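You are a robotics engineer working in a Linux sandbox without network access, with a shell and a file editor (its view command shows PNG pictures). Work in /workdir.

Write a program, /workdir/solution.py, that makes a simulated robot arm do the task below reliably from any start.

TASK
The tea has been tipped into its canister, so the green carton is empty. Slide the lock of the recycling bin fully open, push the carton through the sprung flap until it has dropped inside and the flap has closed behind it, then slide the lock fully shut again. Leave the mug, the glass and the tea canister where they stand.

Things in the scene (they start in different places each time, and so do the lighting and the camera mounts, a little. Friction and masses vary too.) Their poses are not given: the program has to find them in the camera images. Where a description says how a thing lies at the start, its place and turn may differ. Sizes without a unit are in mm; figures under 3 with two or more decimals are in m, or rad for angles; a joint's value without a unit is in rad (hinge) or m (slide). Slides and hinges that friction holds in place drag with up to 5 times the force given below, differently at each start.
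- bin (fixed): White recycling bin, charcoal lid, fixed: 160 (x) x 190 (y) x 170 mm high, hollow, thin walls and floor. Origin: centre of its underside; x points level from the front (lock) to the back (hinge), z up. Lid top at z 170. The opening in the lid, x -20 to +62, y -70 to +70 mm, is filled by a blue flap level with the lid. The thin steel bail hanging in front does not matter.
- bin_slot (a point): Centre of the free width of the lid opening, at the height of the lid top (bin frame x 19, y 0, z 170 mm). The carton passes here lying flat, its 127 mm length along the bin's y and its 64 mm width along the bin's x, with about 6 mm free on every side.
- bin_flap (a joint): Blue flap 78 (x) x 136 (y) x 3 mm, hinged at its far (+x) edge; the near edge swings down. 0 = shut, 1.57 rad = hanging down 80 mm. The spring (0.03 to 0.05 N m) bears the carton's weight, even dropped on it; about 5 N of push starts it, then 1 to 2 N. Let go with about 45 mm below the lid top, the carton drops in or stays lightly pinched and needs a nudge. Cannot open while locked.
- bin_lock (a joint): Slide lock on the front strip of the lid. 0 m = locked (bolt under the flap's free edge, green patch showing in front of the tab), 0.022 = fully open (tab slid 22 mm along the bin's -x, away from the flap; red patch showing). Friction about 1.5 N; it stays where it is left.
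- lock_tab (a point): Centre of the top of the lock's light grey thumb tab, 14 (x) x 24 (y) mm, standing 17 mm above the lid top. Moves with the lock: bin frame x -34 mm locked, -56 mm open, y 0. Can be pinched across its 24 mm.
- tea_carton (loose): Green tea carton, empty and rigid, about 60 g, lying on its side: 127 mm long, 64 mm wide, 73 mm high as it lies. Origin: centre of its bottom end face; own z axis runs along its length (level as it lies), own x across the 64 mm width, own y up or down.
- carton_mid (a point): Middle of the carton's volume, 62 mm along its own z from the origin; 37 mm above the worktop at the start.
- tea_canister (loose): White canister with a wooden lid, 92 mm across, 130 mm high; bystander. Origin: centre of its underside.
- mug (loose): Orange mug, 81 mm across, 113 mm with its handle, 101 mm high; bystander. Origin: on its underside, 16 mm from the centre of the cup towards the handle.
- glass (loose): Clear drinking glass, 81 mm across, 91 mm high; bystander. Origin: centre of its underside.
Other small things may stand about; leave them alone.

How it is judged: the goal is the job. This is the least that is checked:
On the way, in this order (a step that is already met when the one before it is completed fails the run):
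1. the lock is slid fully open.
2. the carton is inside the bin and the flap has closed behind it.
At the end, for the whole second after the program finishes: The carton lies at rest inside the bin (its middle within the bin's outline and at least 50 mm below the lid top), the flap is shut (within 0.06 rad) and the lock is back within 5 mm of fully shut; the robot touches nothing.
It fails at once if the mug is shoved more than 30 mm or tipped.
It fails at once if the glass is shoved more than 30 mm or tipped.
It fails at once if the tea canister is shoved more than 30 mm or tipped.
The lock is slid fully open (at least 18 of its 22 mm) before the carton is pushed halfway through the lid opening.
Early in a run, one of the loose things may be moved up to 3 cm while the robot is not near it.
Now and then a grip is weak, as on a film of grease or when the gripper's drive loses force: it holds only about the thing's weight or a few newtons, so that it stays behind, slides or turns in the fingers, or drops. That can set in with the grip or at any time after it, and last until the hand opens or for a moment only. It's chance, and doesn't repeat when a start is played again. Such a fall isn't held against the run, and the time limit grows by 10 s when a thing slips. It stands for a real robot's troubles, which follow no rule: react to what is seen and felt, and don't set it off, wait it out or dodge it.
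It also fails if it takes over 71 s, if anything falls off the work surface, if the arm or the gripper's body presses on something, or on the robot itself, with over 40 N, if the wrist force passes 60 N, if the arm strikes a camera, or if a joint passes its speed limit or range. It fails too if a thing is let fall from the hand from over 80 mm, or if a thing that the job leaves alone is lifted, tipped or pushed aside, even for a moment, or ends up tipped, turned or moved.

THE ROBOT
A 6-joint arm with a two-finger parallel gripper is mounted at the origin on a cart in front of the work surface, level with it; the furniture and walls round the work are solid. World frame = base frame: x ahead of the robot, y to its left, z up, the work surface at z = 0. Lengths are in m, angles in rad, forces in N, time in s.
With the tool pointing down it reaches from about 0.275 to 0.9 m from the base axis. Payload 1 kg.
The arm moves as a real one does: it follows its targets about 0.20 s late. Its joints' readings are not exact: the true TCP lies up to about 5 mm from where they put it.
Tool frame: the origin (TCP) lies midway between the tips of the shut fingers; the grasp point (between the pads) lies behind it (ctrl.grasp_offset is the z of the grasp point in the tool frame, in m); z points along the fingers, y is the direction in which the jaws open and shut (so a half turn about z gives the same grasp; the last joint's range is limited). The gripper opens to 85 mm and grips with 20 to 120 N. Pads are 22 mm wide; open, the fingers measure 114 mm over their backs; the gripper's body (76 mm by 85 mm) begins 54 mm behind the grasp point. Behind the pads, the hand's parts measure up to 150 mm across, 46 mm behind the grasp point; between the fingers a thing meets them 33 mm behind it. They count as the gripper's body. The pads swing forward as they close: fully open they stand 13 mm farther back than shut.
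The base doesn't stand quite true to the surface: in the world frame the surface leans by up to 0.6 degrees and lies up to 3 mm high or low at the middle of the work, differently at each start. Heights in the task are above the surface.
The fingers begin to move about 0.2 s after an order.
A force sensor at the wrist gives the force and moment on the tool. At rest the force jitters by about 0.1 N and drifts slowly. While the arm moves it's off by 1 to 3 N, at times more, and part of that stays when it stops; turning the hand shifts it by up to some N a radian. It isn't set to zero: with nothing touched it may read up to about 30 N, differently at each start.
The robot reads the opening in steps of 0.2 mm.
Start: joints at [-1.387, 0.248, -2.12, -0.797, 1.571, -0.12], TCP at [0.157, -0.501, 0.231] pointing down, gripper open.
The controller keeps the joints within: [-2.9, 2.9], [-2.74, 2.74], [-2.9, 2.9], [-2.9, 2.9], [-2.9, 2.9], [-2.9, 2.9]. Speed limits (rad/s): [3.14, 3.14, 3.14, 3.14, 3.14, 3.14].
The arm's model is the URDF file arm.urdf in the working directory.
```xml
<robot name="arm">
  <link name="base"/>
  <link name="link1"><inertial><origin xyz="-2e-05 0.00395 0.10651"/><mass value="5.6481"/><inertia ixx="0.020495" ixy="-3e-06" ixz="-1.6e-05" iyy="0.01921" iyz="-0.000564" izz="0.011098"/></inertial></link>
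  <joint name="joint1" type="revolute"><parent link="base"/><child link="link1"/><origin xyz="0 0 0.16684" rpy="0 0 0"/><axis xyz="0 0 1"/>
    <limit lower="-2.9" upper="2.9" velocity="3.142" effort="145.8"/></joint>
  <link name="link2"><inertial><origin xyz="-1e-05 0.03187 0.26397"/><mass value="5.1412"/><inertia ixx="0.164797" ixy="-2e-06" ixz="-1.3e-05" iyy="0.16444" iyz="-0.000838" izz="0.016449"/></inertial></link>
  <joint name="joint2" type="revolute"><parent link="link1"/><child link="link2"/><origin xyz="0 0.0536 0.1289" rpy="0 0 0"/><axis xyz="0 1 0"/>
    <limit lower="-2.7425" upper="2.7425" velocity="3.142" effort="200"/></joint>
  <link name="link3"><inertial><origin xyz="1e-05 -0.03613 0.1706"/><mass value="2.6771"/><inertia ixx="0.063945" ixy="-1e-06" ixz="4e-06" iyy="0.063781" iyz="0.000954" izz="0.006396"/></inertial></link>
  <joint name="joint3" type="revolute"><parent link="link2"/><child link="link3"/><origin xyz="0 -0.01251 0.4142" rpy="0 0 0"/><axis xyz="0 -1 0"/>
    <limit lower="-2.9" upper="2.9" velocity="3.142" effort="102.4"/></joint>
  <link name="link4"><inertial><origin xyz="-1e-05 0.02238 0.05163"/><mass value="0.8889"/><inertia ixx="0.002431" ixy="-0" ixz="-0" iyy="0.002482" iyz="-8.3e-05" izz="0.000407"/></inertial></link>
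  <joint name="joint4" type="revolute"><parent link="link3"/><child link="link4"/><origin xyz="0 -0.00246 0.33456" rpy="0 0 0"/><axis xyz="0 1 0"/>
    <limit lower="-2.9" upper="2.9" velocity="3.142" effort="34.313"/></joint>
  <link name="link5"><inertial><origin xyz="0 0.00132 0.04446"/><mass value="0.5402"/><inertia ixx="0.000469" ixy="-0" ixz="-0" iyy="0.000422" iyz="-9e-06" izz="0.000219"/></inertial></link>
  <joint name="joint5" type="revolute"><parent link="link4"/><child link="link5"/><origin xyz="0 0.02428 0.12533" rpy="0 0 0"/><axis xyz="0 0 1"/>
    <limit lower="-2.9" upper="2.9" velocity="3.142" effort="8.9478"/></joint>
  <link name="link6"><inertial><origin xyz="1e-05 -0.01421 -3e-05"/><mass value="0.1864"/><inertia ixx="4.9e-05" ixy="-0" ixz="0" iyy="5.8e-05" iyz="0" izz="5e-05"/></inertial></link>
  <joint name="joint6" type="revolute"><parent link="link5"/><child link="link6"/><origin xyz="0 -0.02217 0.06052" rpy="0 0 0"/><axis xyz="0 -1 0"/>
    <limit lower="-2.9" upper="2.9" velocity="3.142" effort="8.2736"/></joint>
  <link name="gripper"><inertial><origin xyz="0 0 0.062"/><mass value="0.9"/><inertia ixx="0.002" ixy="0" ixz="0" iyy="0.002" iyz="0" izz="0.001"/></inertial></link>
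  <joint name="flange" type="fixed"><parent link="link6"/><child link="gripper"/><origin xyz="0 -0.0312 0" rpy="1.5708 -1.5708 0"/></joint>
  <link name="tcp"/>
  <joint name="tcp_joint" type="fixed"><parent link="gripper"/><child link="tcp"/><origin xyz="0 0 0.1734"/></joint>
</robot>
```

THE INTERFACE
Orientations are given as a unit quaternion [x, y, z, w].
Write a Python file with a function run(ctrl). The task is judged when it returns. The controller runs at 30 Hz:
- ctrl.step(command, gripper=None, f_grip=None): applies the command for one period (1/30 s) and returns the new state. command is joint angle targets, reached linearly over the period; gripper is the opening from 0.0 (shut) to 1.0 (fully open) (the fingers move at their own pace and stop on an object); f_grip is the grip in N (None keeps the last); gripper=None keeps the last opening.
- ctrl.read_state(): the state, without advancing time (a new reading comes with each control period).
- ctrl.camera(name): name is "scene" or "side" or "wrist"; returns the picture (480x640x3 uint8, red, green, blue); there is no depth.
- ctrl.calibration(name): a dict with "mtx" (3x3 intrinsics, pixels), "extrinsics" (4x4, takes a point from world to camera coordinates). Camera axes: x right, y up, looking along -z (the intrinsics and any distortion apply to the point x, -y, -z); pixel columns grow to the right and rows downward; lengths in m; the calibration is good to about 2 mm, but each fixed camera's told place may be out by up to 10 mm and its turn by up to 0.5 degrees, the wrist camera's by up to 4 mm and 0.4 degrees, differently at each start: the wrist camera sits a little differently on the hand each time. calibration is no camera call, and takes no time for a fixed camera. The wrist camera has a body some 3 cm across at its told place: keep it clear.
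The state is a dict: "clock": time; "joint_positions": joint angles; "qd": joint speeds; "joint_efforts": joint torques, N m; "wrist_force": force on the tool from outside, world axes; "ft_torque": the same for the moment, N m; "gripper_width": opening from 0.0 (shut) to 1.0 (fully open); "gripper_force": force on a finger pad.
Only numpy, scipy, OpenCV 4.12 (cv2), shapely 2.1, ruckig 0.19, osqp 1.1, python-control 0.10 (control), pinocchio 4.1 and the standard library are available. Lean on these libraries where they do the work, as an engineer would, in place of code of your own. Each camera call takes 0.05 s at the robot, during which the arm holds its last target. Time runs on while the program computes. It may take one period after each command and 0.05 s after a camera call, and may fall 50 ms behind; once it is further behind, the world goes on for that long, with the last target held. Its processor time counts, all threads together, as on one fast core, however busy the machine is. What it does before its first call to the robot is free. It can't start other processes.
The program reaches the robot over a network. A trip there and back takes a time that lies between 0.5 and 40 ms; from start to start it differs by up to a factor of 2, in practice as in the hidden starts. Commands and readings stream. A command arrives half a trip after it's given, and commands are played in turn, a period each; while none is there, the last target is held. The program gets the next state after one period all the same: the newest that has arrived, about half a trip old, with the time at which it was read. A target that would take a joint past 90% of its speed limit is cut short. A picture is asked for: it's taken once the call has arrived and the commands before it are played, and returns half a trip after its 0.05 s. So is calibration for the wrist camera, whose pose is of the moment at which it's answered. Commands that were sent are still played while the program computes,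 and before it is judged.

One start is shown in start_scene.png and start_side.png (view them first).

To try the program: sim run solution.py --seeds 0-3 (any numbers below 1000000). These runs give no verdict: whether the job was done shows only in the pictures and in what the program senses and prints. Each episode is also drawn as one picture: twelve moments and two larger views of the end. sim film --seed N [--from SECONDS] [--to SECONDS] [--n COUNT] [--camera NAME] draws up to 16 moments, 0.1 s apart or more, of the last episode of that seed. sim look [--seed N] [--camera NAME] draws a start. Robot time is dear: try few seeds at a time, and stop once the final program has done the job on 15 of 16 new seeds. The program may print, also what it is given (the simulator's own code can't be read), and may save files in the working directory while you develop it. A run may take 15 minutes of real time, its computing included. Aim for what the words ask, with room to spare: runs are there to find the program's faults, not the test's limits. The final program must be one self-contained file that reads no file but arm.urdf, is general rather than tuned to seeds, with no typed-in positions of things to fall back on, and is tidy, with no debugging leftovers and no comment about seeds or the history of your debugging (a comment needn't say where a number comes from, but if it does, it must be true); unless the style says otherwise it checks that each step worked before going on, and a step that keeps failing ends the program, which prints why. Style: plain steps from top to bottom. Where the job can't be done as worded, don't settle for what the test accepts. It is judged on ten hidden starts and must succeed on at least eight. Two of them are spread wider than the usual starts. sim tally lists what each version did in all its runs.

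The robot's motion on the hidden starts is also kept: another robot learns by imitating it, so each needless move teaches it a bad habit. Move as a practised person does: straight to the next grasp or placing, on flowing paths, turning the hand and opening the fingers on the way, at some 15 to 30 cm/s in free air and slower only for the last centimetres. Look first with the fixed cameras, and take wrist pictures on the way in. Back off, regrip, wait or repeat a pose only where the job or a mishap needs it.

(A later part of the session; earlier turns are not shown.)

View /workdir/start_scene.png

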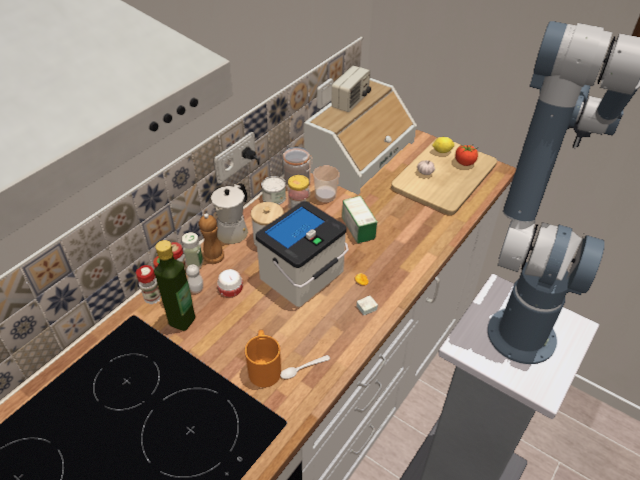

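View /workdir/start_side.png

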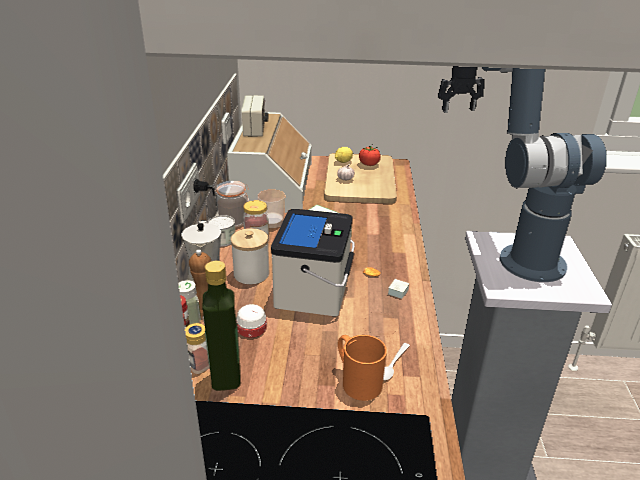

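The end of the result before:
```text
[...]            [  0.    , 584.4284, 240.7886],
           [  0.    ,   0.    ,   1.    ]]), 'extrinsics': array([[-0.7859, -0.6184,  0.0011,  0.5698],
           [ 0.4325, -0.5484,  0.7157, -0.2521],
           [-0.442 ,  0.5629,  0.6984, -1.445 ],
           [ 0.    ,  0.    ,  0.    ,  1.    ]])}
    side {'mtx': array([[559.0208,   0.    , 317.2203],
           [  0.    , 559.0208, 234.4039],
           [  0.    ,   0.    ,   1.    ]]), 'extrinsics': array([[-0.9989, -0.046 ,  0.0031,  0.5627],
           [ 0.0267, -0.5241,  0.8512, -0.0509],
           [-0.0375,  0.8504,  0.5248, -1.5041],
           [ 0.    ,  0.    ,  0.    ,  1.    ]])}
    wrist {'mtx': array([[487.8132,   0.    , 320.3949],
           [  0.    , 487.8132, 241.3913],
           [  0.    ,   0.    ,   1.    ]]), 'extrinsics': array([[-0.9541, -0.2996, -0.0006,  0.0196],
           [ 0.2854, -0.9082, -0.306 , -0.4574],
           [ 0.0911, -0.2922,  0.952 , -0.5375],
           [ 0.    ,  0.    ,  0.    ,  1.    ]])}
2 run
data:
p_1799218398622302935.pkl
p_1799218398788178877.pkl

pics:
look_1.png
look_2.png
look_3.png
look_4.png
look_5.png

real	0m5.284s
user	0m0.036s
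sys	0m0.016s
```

```bash
cd /workdir; cat > dev/a1.py <<'E'
import pickle,glob,numpy as np,pinocchio as pin,cv2
np.set_printoptions(precision=4,suppress=True)
m=pin.buildModelFromUrdf('arm.urdf');d=m.createData();f=m.getFrameId('tcp')
for i,p in enumerate(sorted(glob.glob('data/p_*'))):
    D=pickle.load(open(p,'rb'))
    pin.framesForwardKinematics(m,d,D['state']['joint_positions']);T=d.oMf[f].homogeneous
    print(T)
    print('cam in tool\n',np.linalg.inv(T)@np.linalg.inv(D['wrist'][1]['extrinsics']))
    for n in('scene','side'): print(n,np.linalg.inv(D[n][1]['extrinsics'])[:3,3])
    # top-down ortho at z=0
    outs=[]
    for z in (0,0.17):
      X,Y=np.meshgrid(np.arange(1.0,0.2,-.001),np.arange(.6,-.6,-.001),indexing='ij')
      E=D['scene'][1]['extrinsics'];K=D['scene'][1]['mtx']
      P=np.stack([X,Y,X*0+z],-1)@E[:3,:3].T+E[:3,3]
      u=K[0,0]*P[...,0]/-P[...,2]+K[0,2];v=K[1,1]*P[...,1]/P[...,2]+K[1,2]
      o=cv2.remap(D['scene'][0],u.astype('f4'),v.astype('f4'),cv2.INTER_CUBIC)
      o[::100]=255;o[:,::100]=255
      outs.append(o)
    cv2.imwrite(f'pics/o{i}.png',outs[0][...,::-1])
    cv2.imwrite(f'pics/z{i}.png',cv2.resize(D['scene'][0][150:390,200:460,::-1],None,fx=4,fy=4,interpolation=cv2.INTER_CUBIC))
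E
python3 dev/a1.py; for s in 4 5 6 7 8 9 10 11 12 13 14 15; do sim look --seed $s; done >/dev/null; python3 -c "
import cv2,numpy as np
I=[cv2.imread(f'pics/look_{i}.png')[120:400,160:500] for i in range(6,18)]
cv2.imwrite('pics/m.png',np.vstack([np.hstack(I[k*4:k*4+4]) for k in range(3)]))"
```

View /workdir/pics/o0.png

View /workdir/pics/z1.png

View /workdir/pics/m.png

```text
[[ 0.2991 -0.9542 -0.0012  0.1567]
 [-0.9542 -0.2991  0.0062 -0.4995]
 [-0.0063 -0.0007 -1.      0.2301]
 [ 0.      0.      0.      1.    ]]
cam in tool
 [[ 0.0005  0.9539  0.3     0.0755]
 [ 1.     -0.0005 -0.0002 -0.0196]
 [-0.0001  0.3    -0.9539 -0.1421]
 [ 0.      0.      0.      1.    ]]
scene [-0.0819  1.0276  1.189 ]
side [0.507  1.2783 0.831 ]
[[ 0.2992 -0.9542 -0.0012  0.1568]
 [-0.9542 -0.2992  0.0062 -0.4995]
 [-0.0063 -0.0008 -1.      0.2301]
 [ 0.      0.      0.      1.    ]]
cam in tool
 [[ 0.0005  0.9539  0.3     0.0755]
 [ 1.     -0.0005 -0.0002 -0.0196]
 [-0.0001  0.3    -0.9539 -0.1421]
 [ 0.      0.      0.      1.    ]]
scene [-0.1094  1.0008  1.1929]
side [0.4825 1.2687 0.8165]
```

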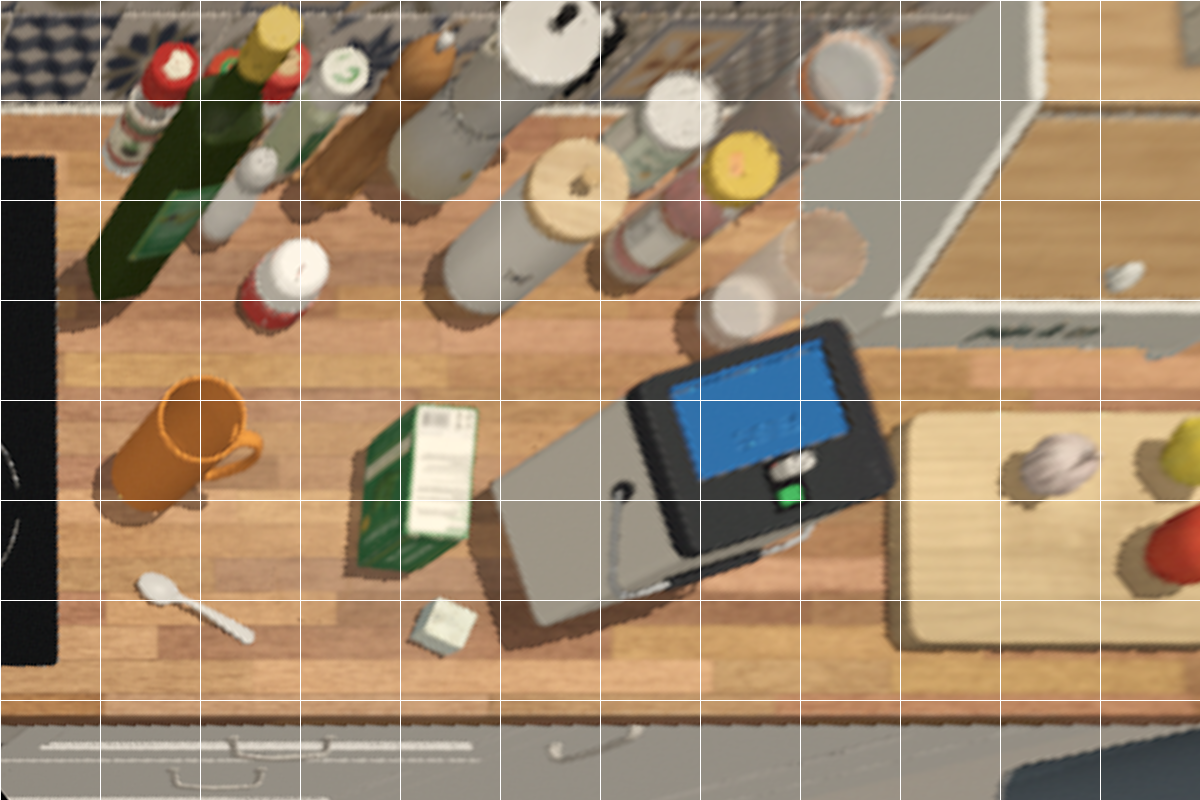

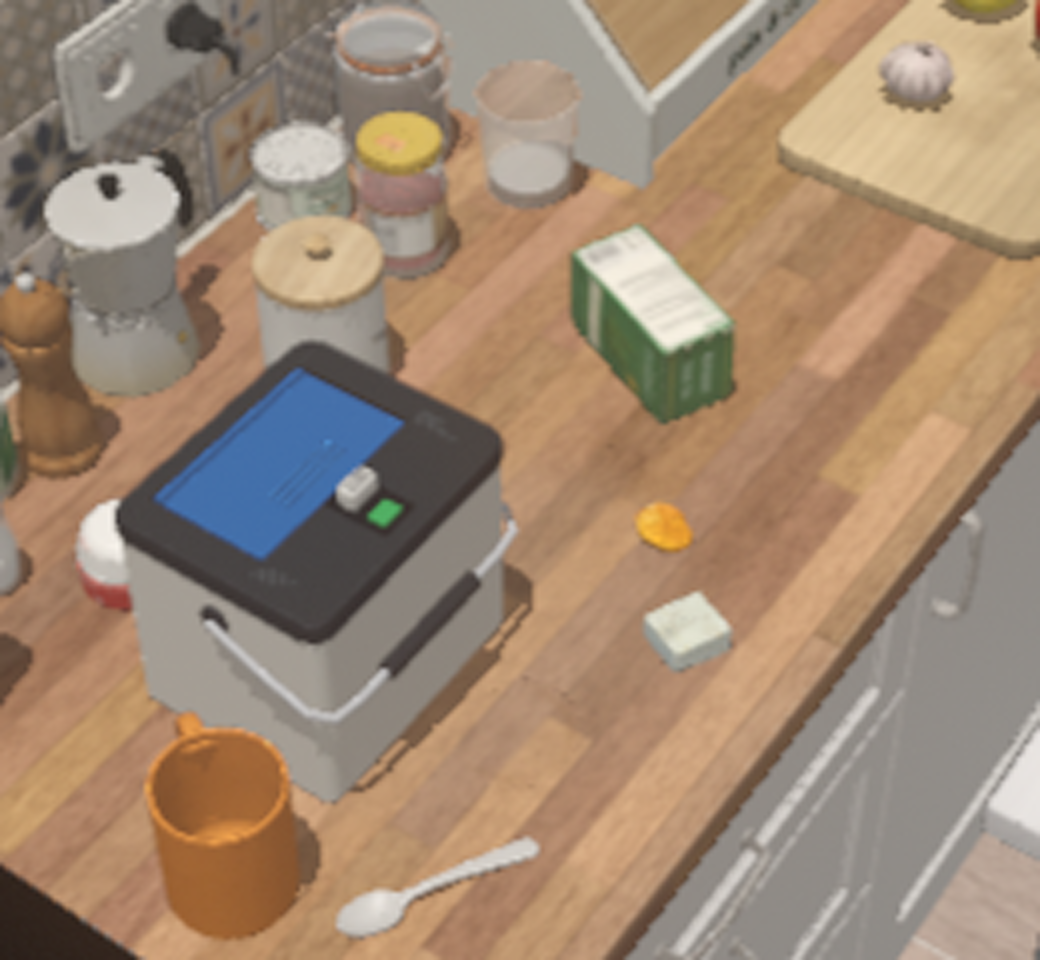

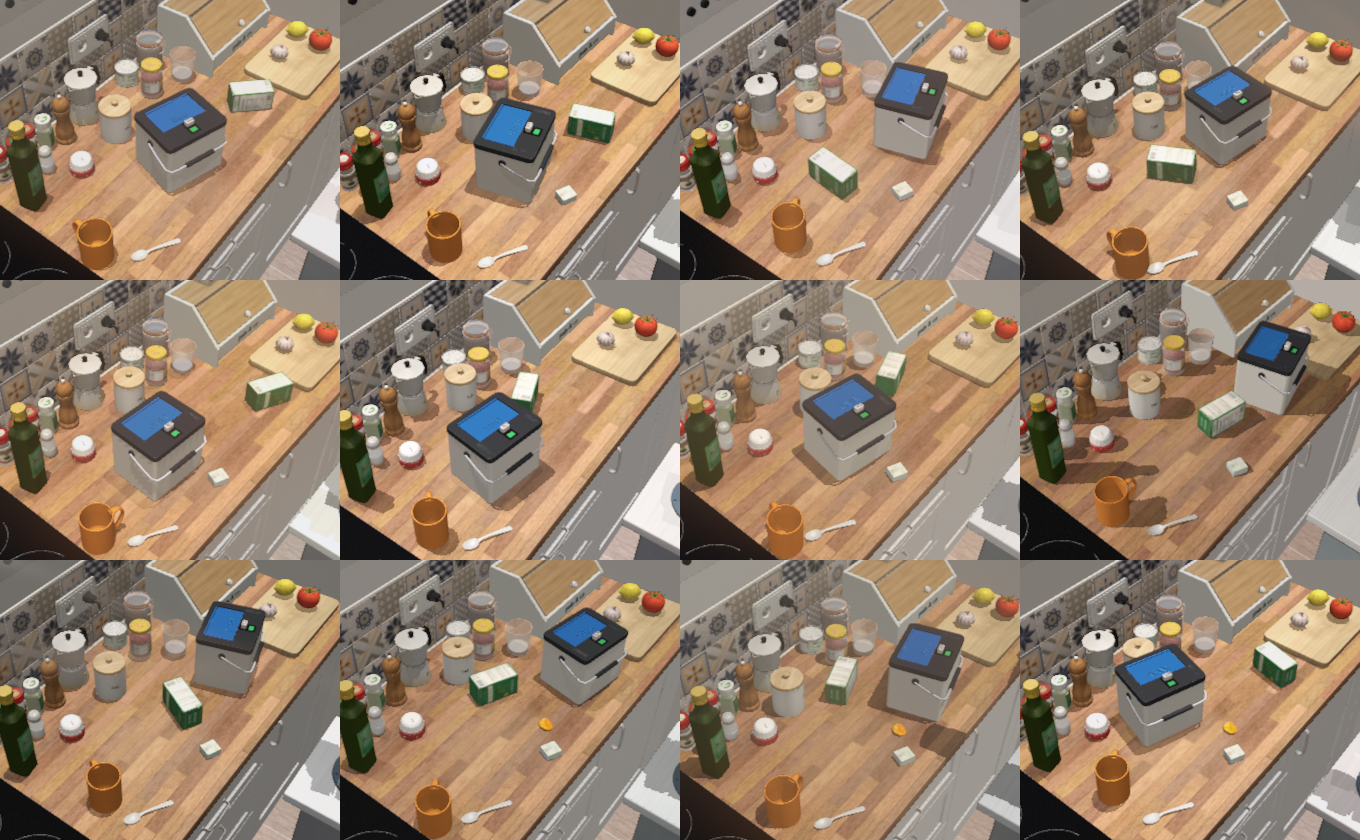

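```bash
cd /workdir; cat > dev/explore.py <<'E'
import numpy as np, pickle, time, cv2, pinocchio as pin, ruckig
DT=1/30
M=pin.buildModelFromUrdf('arm.urdf');D=M.createData();F=M.getFrameId('tcp')
def fk(q):
    pin.framesForwardKinematics(M,D,q);return D.oMf[F].homogeneous.copy()
def ik(p,q):
    c,s=np.cos(p[3]),np.sin(p[3]);R=np.array([[c,s,0],[s,-c,0],[0,0,-1]])
    for _ in range(4):
        T=fk(q);e=np.r_[p[:3]-T[:3,3],pin.log3(R@T[:3,:3].T)]
        q=q+np.linalg.solve(pin.computeFrameJacobian(M,D,q,F,pin.LOCAL_WORLD_ALIGNED),e)
    return q
def back(cal,uv,z):
    K=cal['mtx'];W=np.linalg.inv(cal['extrinsics'])
    d=np.c_[(uv[:,0]-K[0,2])/K[0,0],-(uv[:,1]-K[1,2])/K[1,1],-np.ones(len(uv))]@W[:3,:3].T
    return W[:3,3]+d*((z-W[2,3])/d[:,2])[:,None]
def run(ctrl):
    log=[];pics=[]
    s=ctrl.read_state();q=s['joint_positions'].copy();T=fk(q)
    p=np.r_[T[:3,3],np.arctan2(T[1,0],T[0,0])]
    def snap(n,tag):
        t0=ctrl.read_state();im=ctrl.camera(n);t1=ctrl.read_state();cal=ctrl.calibration(n);t2=ctrl.read_state()
        pics.append(dict(n=n,tag=tag,im=im,cal=cal,s0=t0,s1=t1,s2=t2));return im,cal
    def move(g,T,grip=None,snaps=()):
        nonlocal p,q
        g=np.array(g,float);n=int(T*30)
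        for i in range(1,n+1):
            u=i/n;pp=p+(g-p)*(10*u**3-15*u**4+6*u**5);q=ik(pp,q)
            log.append((pp,q,ctrl.step(q,gripper=grip)))
            if i in snaps:snap('wrist','mov')
        p=g
    im,cal=snap('scene','start');snap('side','start');snap('wrist','start')
    h=cv2.cvtColor(im,cv2.COLOR_RGB2HSV)
    m=cv2.inRange(h,(98,110,70),(118,255,255));n,l,st,_=cv2.connectedComponentsWithStats(m);k=1+st[1:,4].argmax()
    P=back(cal,np.argwhere(l==k)[:,::-1].astype(float),.17)[:,:2];c=P.mean(0);w,v=np.linalg.eigh(np.cov(P.T));ax=v[:,0]*np.sign(v[0,0]);yaw=np.arctan2(ax[1],ax[0])
    m=cv2.inRange(h,(50,60,25),(90,255,255));G=back(cal,np.argwhere(m>0)[:,::-1].astype(float),.04)[:,:2]
    G0=back(cal,np.argwhere(m>0)[:,::-1].astype(float),.17)[:,:2]
    G=G[(G[:,0]<.7)&(G[:,0]>.3)&(abs(G[:,1])<.4)&(np.linalg.norm(G0-c,axis=1)>.1)];g=np.median(G,0)
    print(c,yaw,g)
    t=c-ax*.04
    move([*t,.30,yaw-np.pi/2],2.6,snaps=(55,65));move(p,.6);snap('wrist','bin_hi')
    move([*t,.23,yaw-np.pi/2],.8,snaps=(12,));move(p,.6);snap('wrist','bin_lo');snap('side','bin_lo')
    move(p,1.2,grip=0);snap('wrist','bin_lo_shut');snap('side','bin_lo_shut');snap('scene','bin_lo_shut')
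    move([*g,.23,p[3]+.7],1.5,grip=1,snaps=(22,));move(p,.6);snap('wrist','carton')
    f='data/e_%d.pkl'%(time.time_ns()//1000%10**10);pickle.dump((log,pics),open(f,'wb'));print(f)
E
sim run dev/explore.py --seeds 0-2
```

```text
seed 0: ran (9.94 s)
  peaks (forces smoothed over 0.04 s; joint_speed as a share of its limit): {'wrist_N': 2.29, 'joint_speed': 0.62}
  printed:
    [0.56122365 0.29893116] -0.009411701264769964 [ 0.52395957 -0.03880733]
    data/e_8625911367.pkl
seed 1: ran (9.95 s)
  peaks (forces smoothed over 0.04 s; joint_speed as a share of its limit): {'wrist_N': 1.6, 'joint_speed': 0.33}
  printed:
    [0.49388196 0.01323538] 0.31227837057675517 [0.4635548  0.23446844]
    data/e_8626347758.pkl
seed 2: ran (9.93 s)
  peaks (forces smoothed over 0.04 s; joint_speed as a share of its limit): {'wrist_N': 1.95, 'joint_speed': 0.64}
  printed:
    [0.50205449 0.20430202] -0.2924328183370945 [ 0.44116932 -0.01476721]
    data/e_8630031887.pkl
seed 0 drawn, picture: /workdir/pics/film_5_0.png
seed 1 drawn, picture: /workdir/pics/film_5_1.png
seed 2 drawn, picture: /workdir/pics/film_5_2.png
3 run
```

```bash
cd /workdir; cat > dev/a2.py <<'E'
import pickle,glob,numpy as np,cv2,sys
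sys.path.insert(0,'dev');from explore import *
np.set_printoptions(precision=4,suppress=True,linewidth=150)
rows=[]
for i,f in enumerate(sorted(glob.glob('data/e_*'))):
    log,pics=pickle.load(open(f,'rb'))
    W=[p for p in pics if p['n']=='wrist']
    for p in pics: print(p['n'],p['tag'],[round(p[k]['clock'],3) for k in('s0','s1','s2')])
    sel=[p['im'] for p in W if p['tag']!='mov']
    sel.append(W[1]['im'])
    cv2.imwrite(f'pics/w{i}.png',np.vstack([np.hstack(sel[:3]),np.hstack(sel[3:])])[...,::-1])
    if i==0:
      for pp,q,s in log[::4]: print(round(s['clock'],3),pp[:3],(fk(s['joint_positions'])[:3,3]-pp[:3])*1e3,s['joint_positions']-q,s['wrist_force'].round(1),round(s['gripper_width'],3))
E
python3 dev/a2.py
```

View /workdir/pics/w0.png

View /workdir/pics/w1.png

View /workdir/pics/film_5_1.png

```text
scene start [0.0, 0.05, 0.05]
side start [0.05, 0.1, 0.1]
wrist start [0.1, 0.158, 0.158]
wrist mov [1.992, 2.042, 2.042]
wrist mov [2.375, 2.425, 2.433]
wrist bin_hi [3.467, 3.517, 3.517]
wrist mov [3.917, 3.967, 3.975]
wrist bin_lo [4.975, 5.025, 5.025]
side bin_lo [5.025, 5.075, 5.075]
wrist bin_lo_shut [6.275, 6.325, 6.333]
side bin_lo_shut [6.333, 6.383, 6.383]
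scene bin_lo_shut [6.383, 6.433, 6.433]
wrist mov [7.167, 7.217, 7.217]
wrist carton [8.583, 8.642, 8.642]
0.192 [ 0.1568 -0.4995  0.2301] [ 0.0083 -0.0561  0.049 ] [-0.      0.0005  0.0058  0.0116  0.     -0.    ] [  6.9  13.5 -22.6] 1.0
0.325 [ 0.1577 -0.4976  0.2302] [-0.8272 -2.0974  0.0828] [-0.0023  0.0037  0.0098  0.0114  0.     -0.0031] [  6.8  13.7 -22.7] 1.0
0.458 [ 0.1615 -0.4893  0.231 ] [ -4.6434 -10.0866   0.1991] [-0.0125  0.016   0.0237  0.0078 -0.0002 -0.0146] [  6.6  13.1 -22.5] 1.0
0.592 [ 0.1697 -0.4712  0.2325] [-10.342  -21.4001  -1.6634] [-0.0286  0.0379  0.0459  0.0089 -0.0002 -0.0347] [  5.9  13.1 -23.2] 1.0
0.725 [ 0.1833 -0.4415  0.2351] [-16.9347 -36.6037  -2.9541] [-0.0512  0.0652  0.0731  0.0082 -0.0002 -0.0636] [  5.9  12.1 -22.9] 1.0
0.858 [ 0.2023 -0.3998  0.2388] [-24.2204 -53.6101  -4.1487] [-0.0827  0.0949  0.0965  0.0017 -0.0003 -0.1019] [  6.9  11.7 -22.8] 1.0
0.992 [ 0.2265 -0.3467  0.2434] [-31.2725 -70.8172  -5.0031] [-0.1256  0.1221  0.1076 -0.0157 -0.0003 -0.151 ] [  6.4  13.1 -23.3] 1.0
1.125 [ 0.2552 -0.2839  0.2489] [-36.707  -87.6357  -4.3717] [-0.1814  0.138   0.0996 -0.0468 -0.0003 -0.2123] [  6.6  13.2 -22.5] 1.0
1.258 [ 0.2873 -0.2135  0.2551] [-41.1049 -99.8552  -5.1847] [-0.2475  0.1283  0.0693 -0.0676 -0.0002 -0.2826] [  6.1  13.  -22.9] 1.0
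1.392 [ 0.3215 -0.1384  0.2617] [ -43.6493 -108.7602   -5.6853] [-0.3096  0.0794  0.0225 -0.0672 -0.0002 -0.3478] [  7.  14. -23.] 1.0
1.525 [ 0.3565 -0.0618  0.2684] [ -44.6382 -113.6573   -6.179 ] [-0.3428 -0.0002 -0.0323 -0.044  -0.     -0.383 ] [  6.4  14.1 -22.4] 1.0
1.658 [0.3908 0.0133 0.275 ] [ -46.6944 -113.1873   -8.5729] [-0.3313 -0.0792 -0.092  -0.0198 -0.0002 -0.3726] [  7.3  13.  -22.9] 1.0
1.792 [0.4229 0.0837 0.2811] [ -44.2326 -109.6629   -6.1439] [-0.2841 -0.1312 -0.1361 -0.0166  0.0002 -0.3253] [  6.1  14.1 -23.2] 1.0
1.925 [0.4515 0.1465 0.2866] [ -40.9903 -100.9919   -5.1582] [-0.2234 -0.148  -0.1648 -0.0267  0.0002 -0.2622] [  8.7  14.  -22.5] 1.0
2.108 [0.4757 0.1996 0.2913] [-26.7716 -66.2589  -2.3448] [-0.1218 -0.1091 -0.1345 -0.034   0.0015 -0.1504] [  8.9  16.3 -21.9] 1.0
2.242 [0.4948 0.2413 0.2949] [-28.0967 -63.7705  -3.3321] [-0.102  -0.1113 -0.1496 -0.0437 -0.0001 -0.1273] [  7.7  12.4 -22.7] 1.0
2.375 [0.5083 0.271  0.2975] [-22.6192 -51.1657  -2.1238] [-0.0737 -0.0929 -0.1312 -0.0443  0.0003 -0.0943] [  7.1  13.4 -22.5] 1.0
2.567 [0.5166 0.2891 0.2991] [-12.9447 -27.0711  -1.0947] [-0.0351 -0.0524 -0.0779 -0.0299  0.     -0.047 ] [  7.5  13.  -22.4] 1.0
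2.7 [0.5204 0.2974 0.2998] [ -8.8589 -17.2734  -0.3172] [-0.0212 -0.0358 -0.0537 -0.0224  0.0002 -0.029 ] [  7.7  14.1 -23.1] 1.0
2.833 [0.5212 0.2993 0.3   ] [-4.2765 -7.3464  0.1941] [-0.0085 -0.0169 -0.0251 -0.0112  0.0002 -0.0124] [  7.9  14.  -22.6] 1.0
2.967 [0.5212 0.2993 0.3   ] [-1.5387 -2.2577  0.135 ] [-0.0025 -0.0058 -0.0087 -0.0042  0.0001 -0.0037] [  7.9  13.6 -22.4] 1.0
3.1 [0.5212 0.2993 0.3   ] [-0.5561 -0.7837  0.1039] [-0.0008 -0.0022 -0.0031 -0.0016  0.0001 -0.001 ] [  7.8  13.5 -22.7] 1.0
3.233 [0.5212 0.2993 0.3   ] [-0.1971 -0.3499  0.0906] [-0.0004 -0.001  -0.0013 -0.0007  0.     -0.0002] [  7.7  13.1 -22.9] 1.0
3.367 [0.5212 0.2993 0.3   ] [-0.0758 -0.1711  0.0463] [-0.0002 -0.0004 -0.0006 -0.0003  0.     -0.    ] [  7.6  13.1 -22.7] 1.0
3.55 [0.5212 0.2993 0.3   ] [-0.0252 -0.057   0.0555] [-0.0001 -0.0002 -0.0001  0.      0.      0.    ] [  7.6  13.2 -22.7] 1.0
3.683 [0.5212 0.2993 0.2955] [-0.0071 -0.0098  4.4581] [-0.     -0.0055  0.0075  0.0131  0.      0.    ] [  7.6  13.2 -22.6] 1.0
3.817 [0.5212 0.2993 0.2807] [ 0.6072  0.3013 17.4634] [ 0.     -0.0212  0.0303  0.0512  0.0001  0.    ] [  8.1  13.3 -22.1] 1.0
4.008 [0.5212 0.2993 0.2596] [ 0.2911  0.1456 19.6491] [ 0.     -0.0271  0.0316  0.0597  0.0001  0.    ] [  7.7  13.9 -22.7] 1.0
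4.142 [0.5212 0.2993 0.2407] [ 0.454   0.2884 24.7171] [ 0.0001 -0.0367  0.0362  0.0732  0.0001  0.    ] [  7.7  12.7 -22.1] 1.0
4.275 [0.5212 0.2993 0.2311] [ 0.1663  0.111  17.2881] [ 0.     -0.0272  0.025   0.0544  0.0001  0.    ] [  7.8  13.2 -22.6] 1.0
4.408 [0.5212 0.2993 0.23  ] [-0.1482 -0.0556  5.6966] [-0.     -0.0093  0.0097  0.0223  0.0001  0.    ] [  7.3  13.7 -23.1] 1.0
4.542 [0.5212 0.2993 0.23  ] [0.1681 0.094  1.7168] [ 0.     -0.0024  0.0034  0.0065  0.0001  0.    ] [  7.7  13.4 -22.8] 1.0
4.675 [0.5212 0.2993 0.23  ] [0.3125 0.161  0.9867] [ 0.     -0.0011  0.0015  0.0017  0.      0.    ] [  7.6  13.2 -22.6] 1.0
4.808 [0.5212 0.2993 0.23  ] [0.195  0.106  0.5564] [ 0.     -0.0006  0.0006  0.0005  0.      0.    ] [  7.5  13.2 -22.6] 1.0
4.942 [0.5212 0.2993 0.23  ] [0.1062 0.068  0.2988] [ 0.     -0.0003  0.0003  0.0001  0.      0.    ] [  7.7  13.3 -22.5] 1.0
5.175 [0.5212 0.2993 0.23  ] [0.032  0.0305 0.0858] [ 0.     -0.0001  0.0001  0.      0.      0.    ] [  7.5  13.2 -22.6] 1.0
5.308 [0.5212 0.2993 0.23  ] [0.0393 0.0333 0.0779] [ 0.     -0.0001  0.0001 -0.      0.      0.    ] [  7.7  13.2 -22.7] 0.961
5.442 [0.5212 0.2993 0.23  ] [0.0188 0.0208 0.0436] [ 0. -0.  0. -0.  0.  0.] [  7.5  13.3 -22.5] 0.748
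5.575 [0.5212 0.2993 0.23  ] [0.0089 0.0187 0.0275] [ 0. -0.  0. -0.  0.  0.] [  7.6  13.3 -22.7] 0.514
5.708 [0.5212 0.2993 0.23  ] [0.0232 0.024  0.0473] [ 0. -0.  0. -0.  0.  0.] [  7.7  13.2 -22.5] 0.268
5.842 [0.5212 0.2993 0.23  ] [0.0295 0.0278 0.0613] [ 0.     -0.      0.0001 -0.      0.      0.    ] [  7.8  13.3 -22.6] 0.024
5.975 [0.5212 0.2993 0.23  ] [0.0247 0.0278 0.0545] [ 0.     -0.      0.0001 -0.      0.      0.    ] [  7.6  13.3 -22.5] 0.0
6.108 [0.5212 0.2993 0.23  ] [0.0195 0.0243 0.0459] [ 0. -0.  0. -0.  0.  0.] [  7.6  13.3 -22.5] 0.0
6.242 [0.5212 0.2993 0.23  ] [0.0196 0.0255 0.0446] [ 0. -0.  0. -0.  0.  0.] [  7.6  13.4 -22.6] 0.0
6.533 [0.5212 0.2984 0.23  ] [0.0169 0.9321 0.0517] [0.0014 0.0008 0.0015 0.0005 0.     0.0033] [  7.6  13.3 -22.5] 0.0
6.667 [0.5213 0.2894 0.23  ] [-0.4922  9.7794 -0.4214] [0.0154 0.0092 0.0138 0.0053 0.     0.0336] [  8.   13.3 -22.5] 0.041
6.8 [0.5215 0.2663 0.23  ] [-1.7911 27.6811 -2.8358] [0.0446 0.0276 0.0371 0.0145 0.0004 0.0934] [  7.3  13.8 -23.3] 0.274
6.933 [0.5218 0.2283 0.23  ] [-1.3751 48.1631 -2.2516] [0.0794 0.0424 0.061  0.0223 0.0005 0.1698] [  7.4  14.5 -21.8] 0.506
7.067 [0.5222 0.1788 0.23  ] [-1.0943 66.4882 -2.0804] [0.1146 0.0506 0.0728 0.0259 0.0005 0.2428] [  7.   14.1 -22.1] 0.737
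7.25 [0.5226 0.1232 0.23  ] [ 0.078  59.4872 -1.4808] [ 0.1084  0.0359  0.0499  0.017  -0.0003  0.2259] [  6.6  13.6 -23.3] 0.998
7.383 [0.5231 0.0685 0.23  ] [-0.1576 73.1237 -1.2512] [0.1372 0.0306 0.0418 0.0138 0.0005 0.2812] [  6.3  14.8 -22.2] 1.0
7.517 [0.5235 0.0214 0.23  ] [ 0.3661 72.164  -1.1342] [ 0.1378  0.0187  0.0242  0.0078 -0.      0.2804] [  6.7  13.6 -22.7] 1.0
7.65 [ 0.5238 -0.013   0.23  ] [ 0.6298 58.567  -1.0546] [ 0.1122  0.0072  0.0075  0.0025 -0.0003  0.2294] [  5.4  12.7 -23. ] 1.0
7.783 [ 0.5239 -0.0323  0.23  ] [ 0.5001 38.7496 -1.0865] [ 0.074   0.0015 -0.0008 -0.0002 -0.0004  0.1524] [  6.5  13.5 -22.8] 1.0
7.917 [ 0.524  -0.0385  0.23  ] [ 0.03   18.9871 -1.1223] [ 0.0361  0.0004 -0.0025 -0.0007 -0.0005  0.0748] [  5.7  14.  -21.9] 1.0
8.05 [ 0.524  -0.0388  0.23  ] [-0.5989  6.67   -1.1285] [ 0.0125  0.0004 -0.0025 -0.0007 -0.0002  0.0249] [  5.8  13.5 -23. ] 1.0
8.183 [ 0.524  -0.0388  0.23  ] [-0.8704  2.5104 -1.122 ] [ 0.0044  0.0004 -0.0026 -0.0007 -0.      0.007 ] [  5.9  13.6 -22.6] 1.0
8.317 [ 0.524  -0.0388  0.23  ] [-0.9593  1.224  -1.116 ] [ 0.0019  0.0003 -0.0026 -0.0007  0.      0.0019] [  5.8  13.6 -22.5] 1.0
8.45 [ 0.524  -0.0388  0.23  ] [-0.4866  0.5981 -0.6332] [ 0.0009  0.0003 -0.0015 -0.0008  0.      0.0005] [  5.7  13.6 -22.4] 1.0
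8.583 [ 0.524  -0.0388  0.23  ] [-0.1896  0.2759 -0.3622] [ 0.0004  0.0003 -0.0008 -0.0007  0.      0.0001] [  5.9  13.7 -22.7] 1.0
scene start [0.0, 0.05, 0.05]
side start [0.05, 0.1, 0.1]
wrist start [0.1, 0.158, 0.158]
wrist mov [1.992, 2.042, 2.042]
wrist mov [2.375, 2.433, 2.433]
wrist bin_hi [3.467, 3.517, 3.517]
wrist mov [3.917, 3.975, 3.975]
wrist bin_lo [4.975, 5.025, 5.025]
side bin_lo [5.025, 5.083, 5.083]
wrist bin_lo_shut [6.283, 6.333, 6.333]
side bin_lo_shut [6.333, 6.383, 6.383]
scene bin_lo_shut [6.383, 6.442, 6.442]
wrist mov [7.175, 7.225, 7.225]
wrist carton [8.592, 8.642, 8.65]
scene start [0.0, 0.05, 0.05]
side start [0.05, 0.1, 0.1]
wrist start [0.1, 0.158, 0.158]
wrist mov [1.992, 2.042, 2.042]
wrist mov [2.375, 2.425, 2.425]
wrist bin_hi [3.458, 3.517, 3.517]
wrist mov [3.917, 3.967, 3.967]
wrist bin_lo [4.967, 5.017, 5.025]
side bin_lo [5.025, 5.075, 5.075]
wrist bin_lo_shut [6.275, 6.325, 6.325]
side bin_lo_shut [6.325, 6.375, 6.375]
scene bin_lo_shut [6.375, 6.425, 6.425]
wrist mov [7.158, 7.217, 7.217]
wrist carton [8.583, 8.633, 8.633]
```

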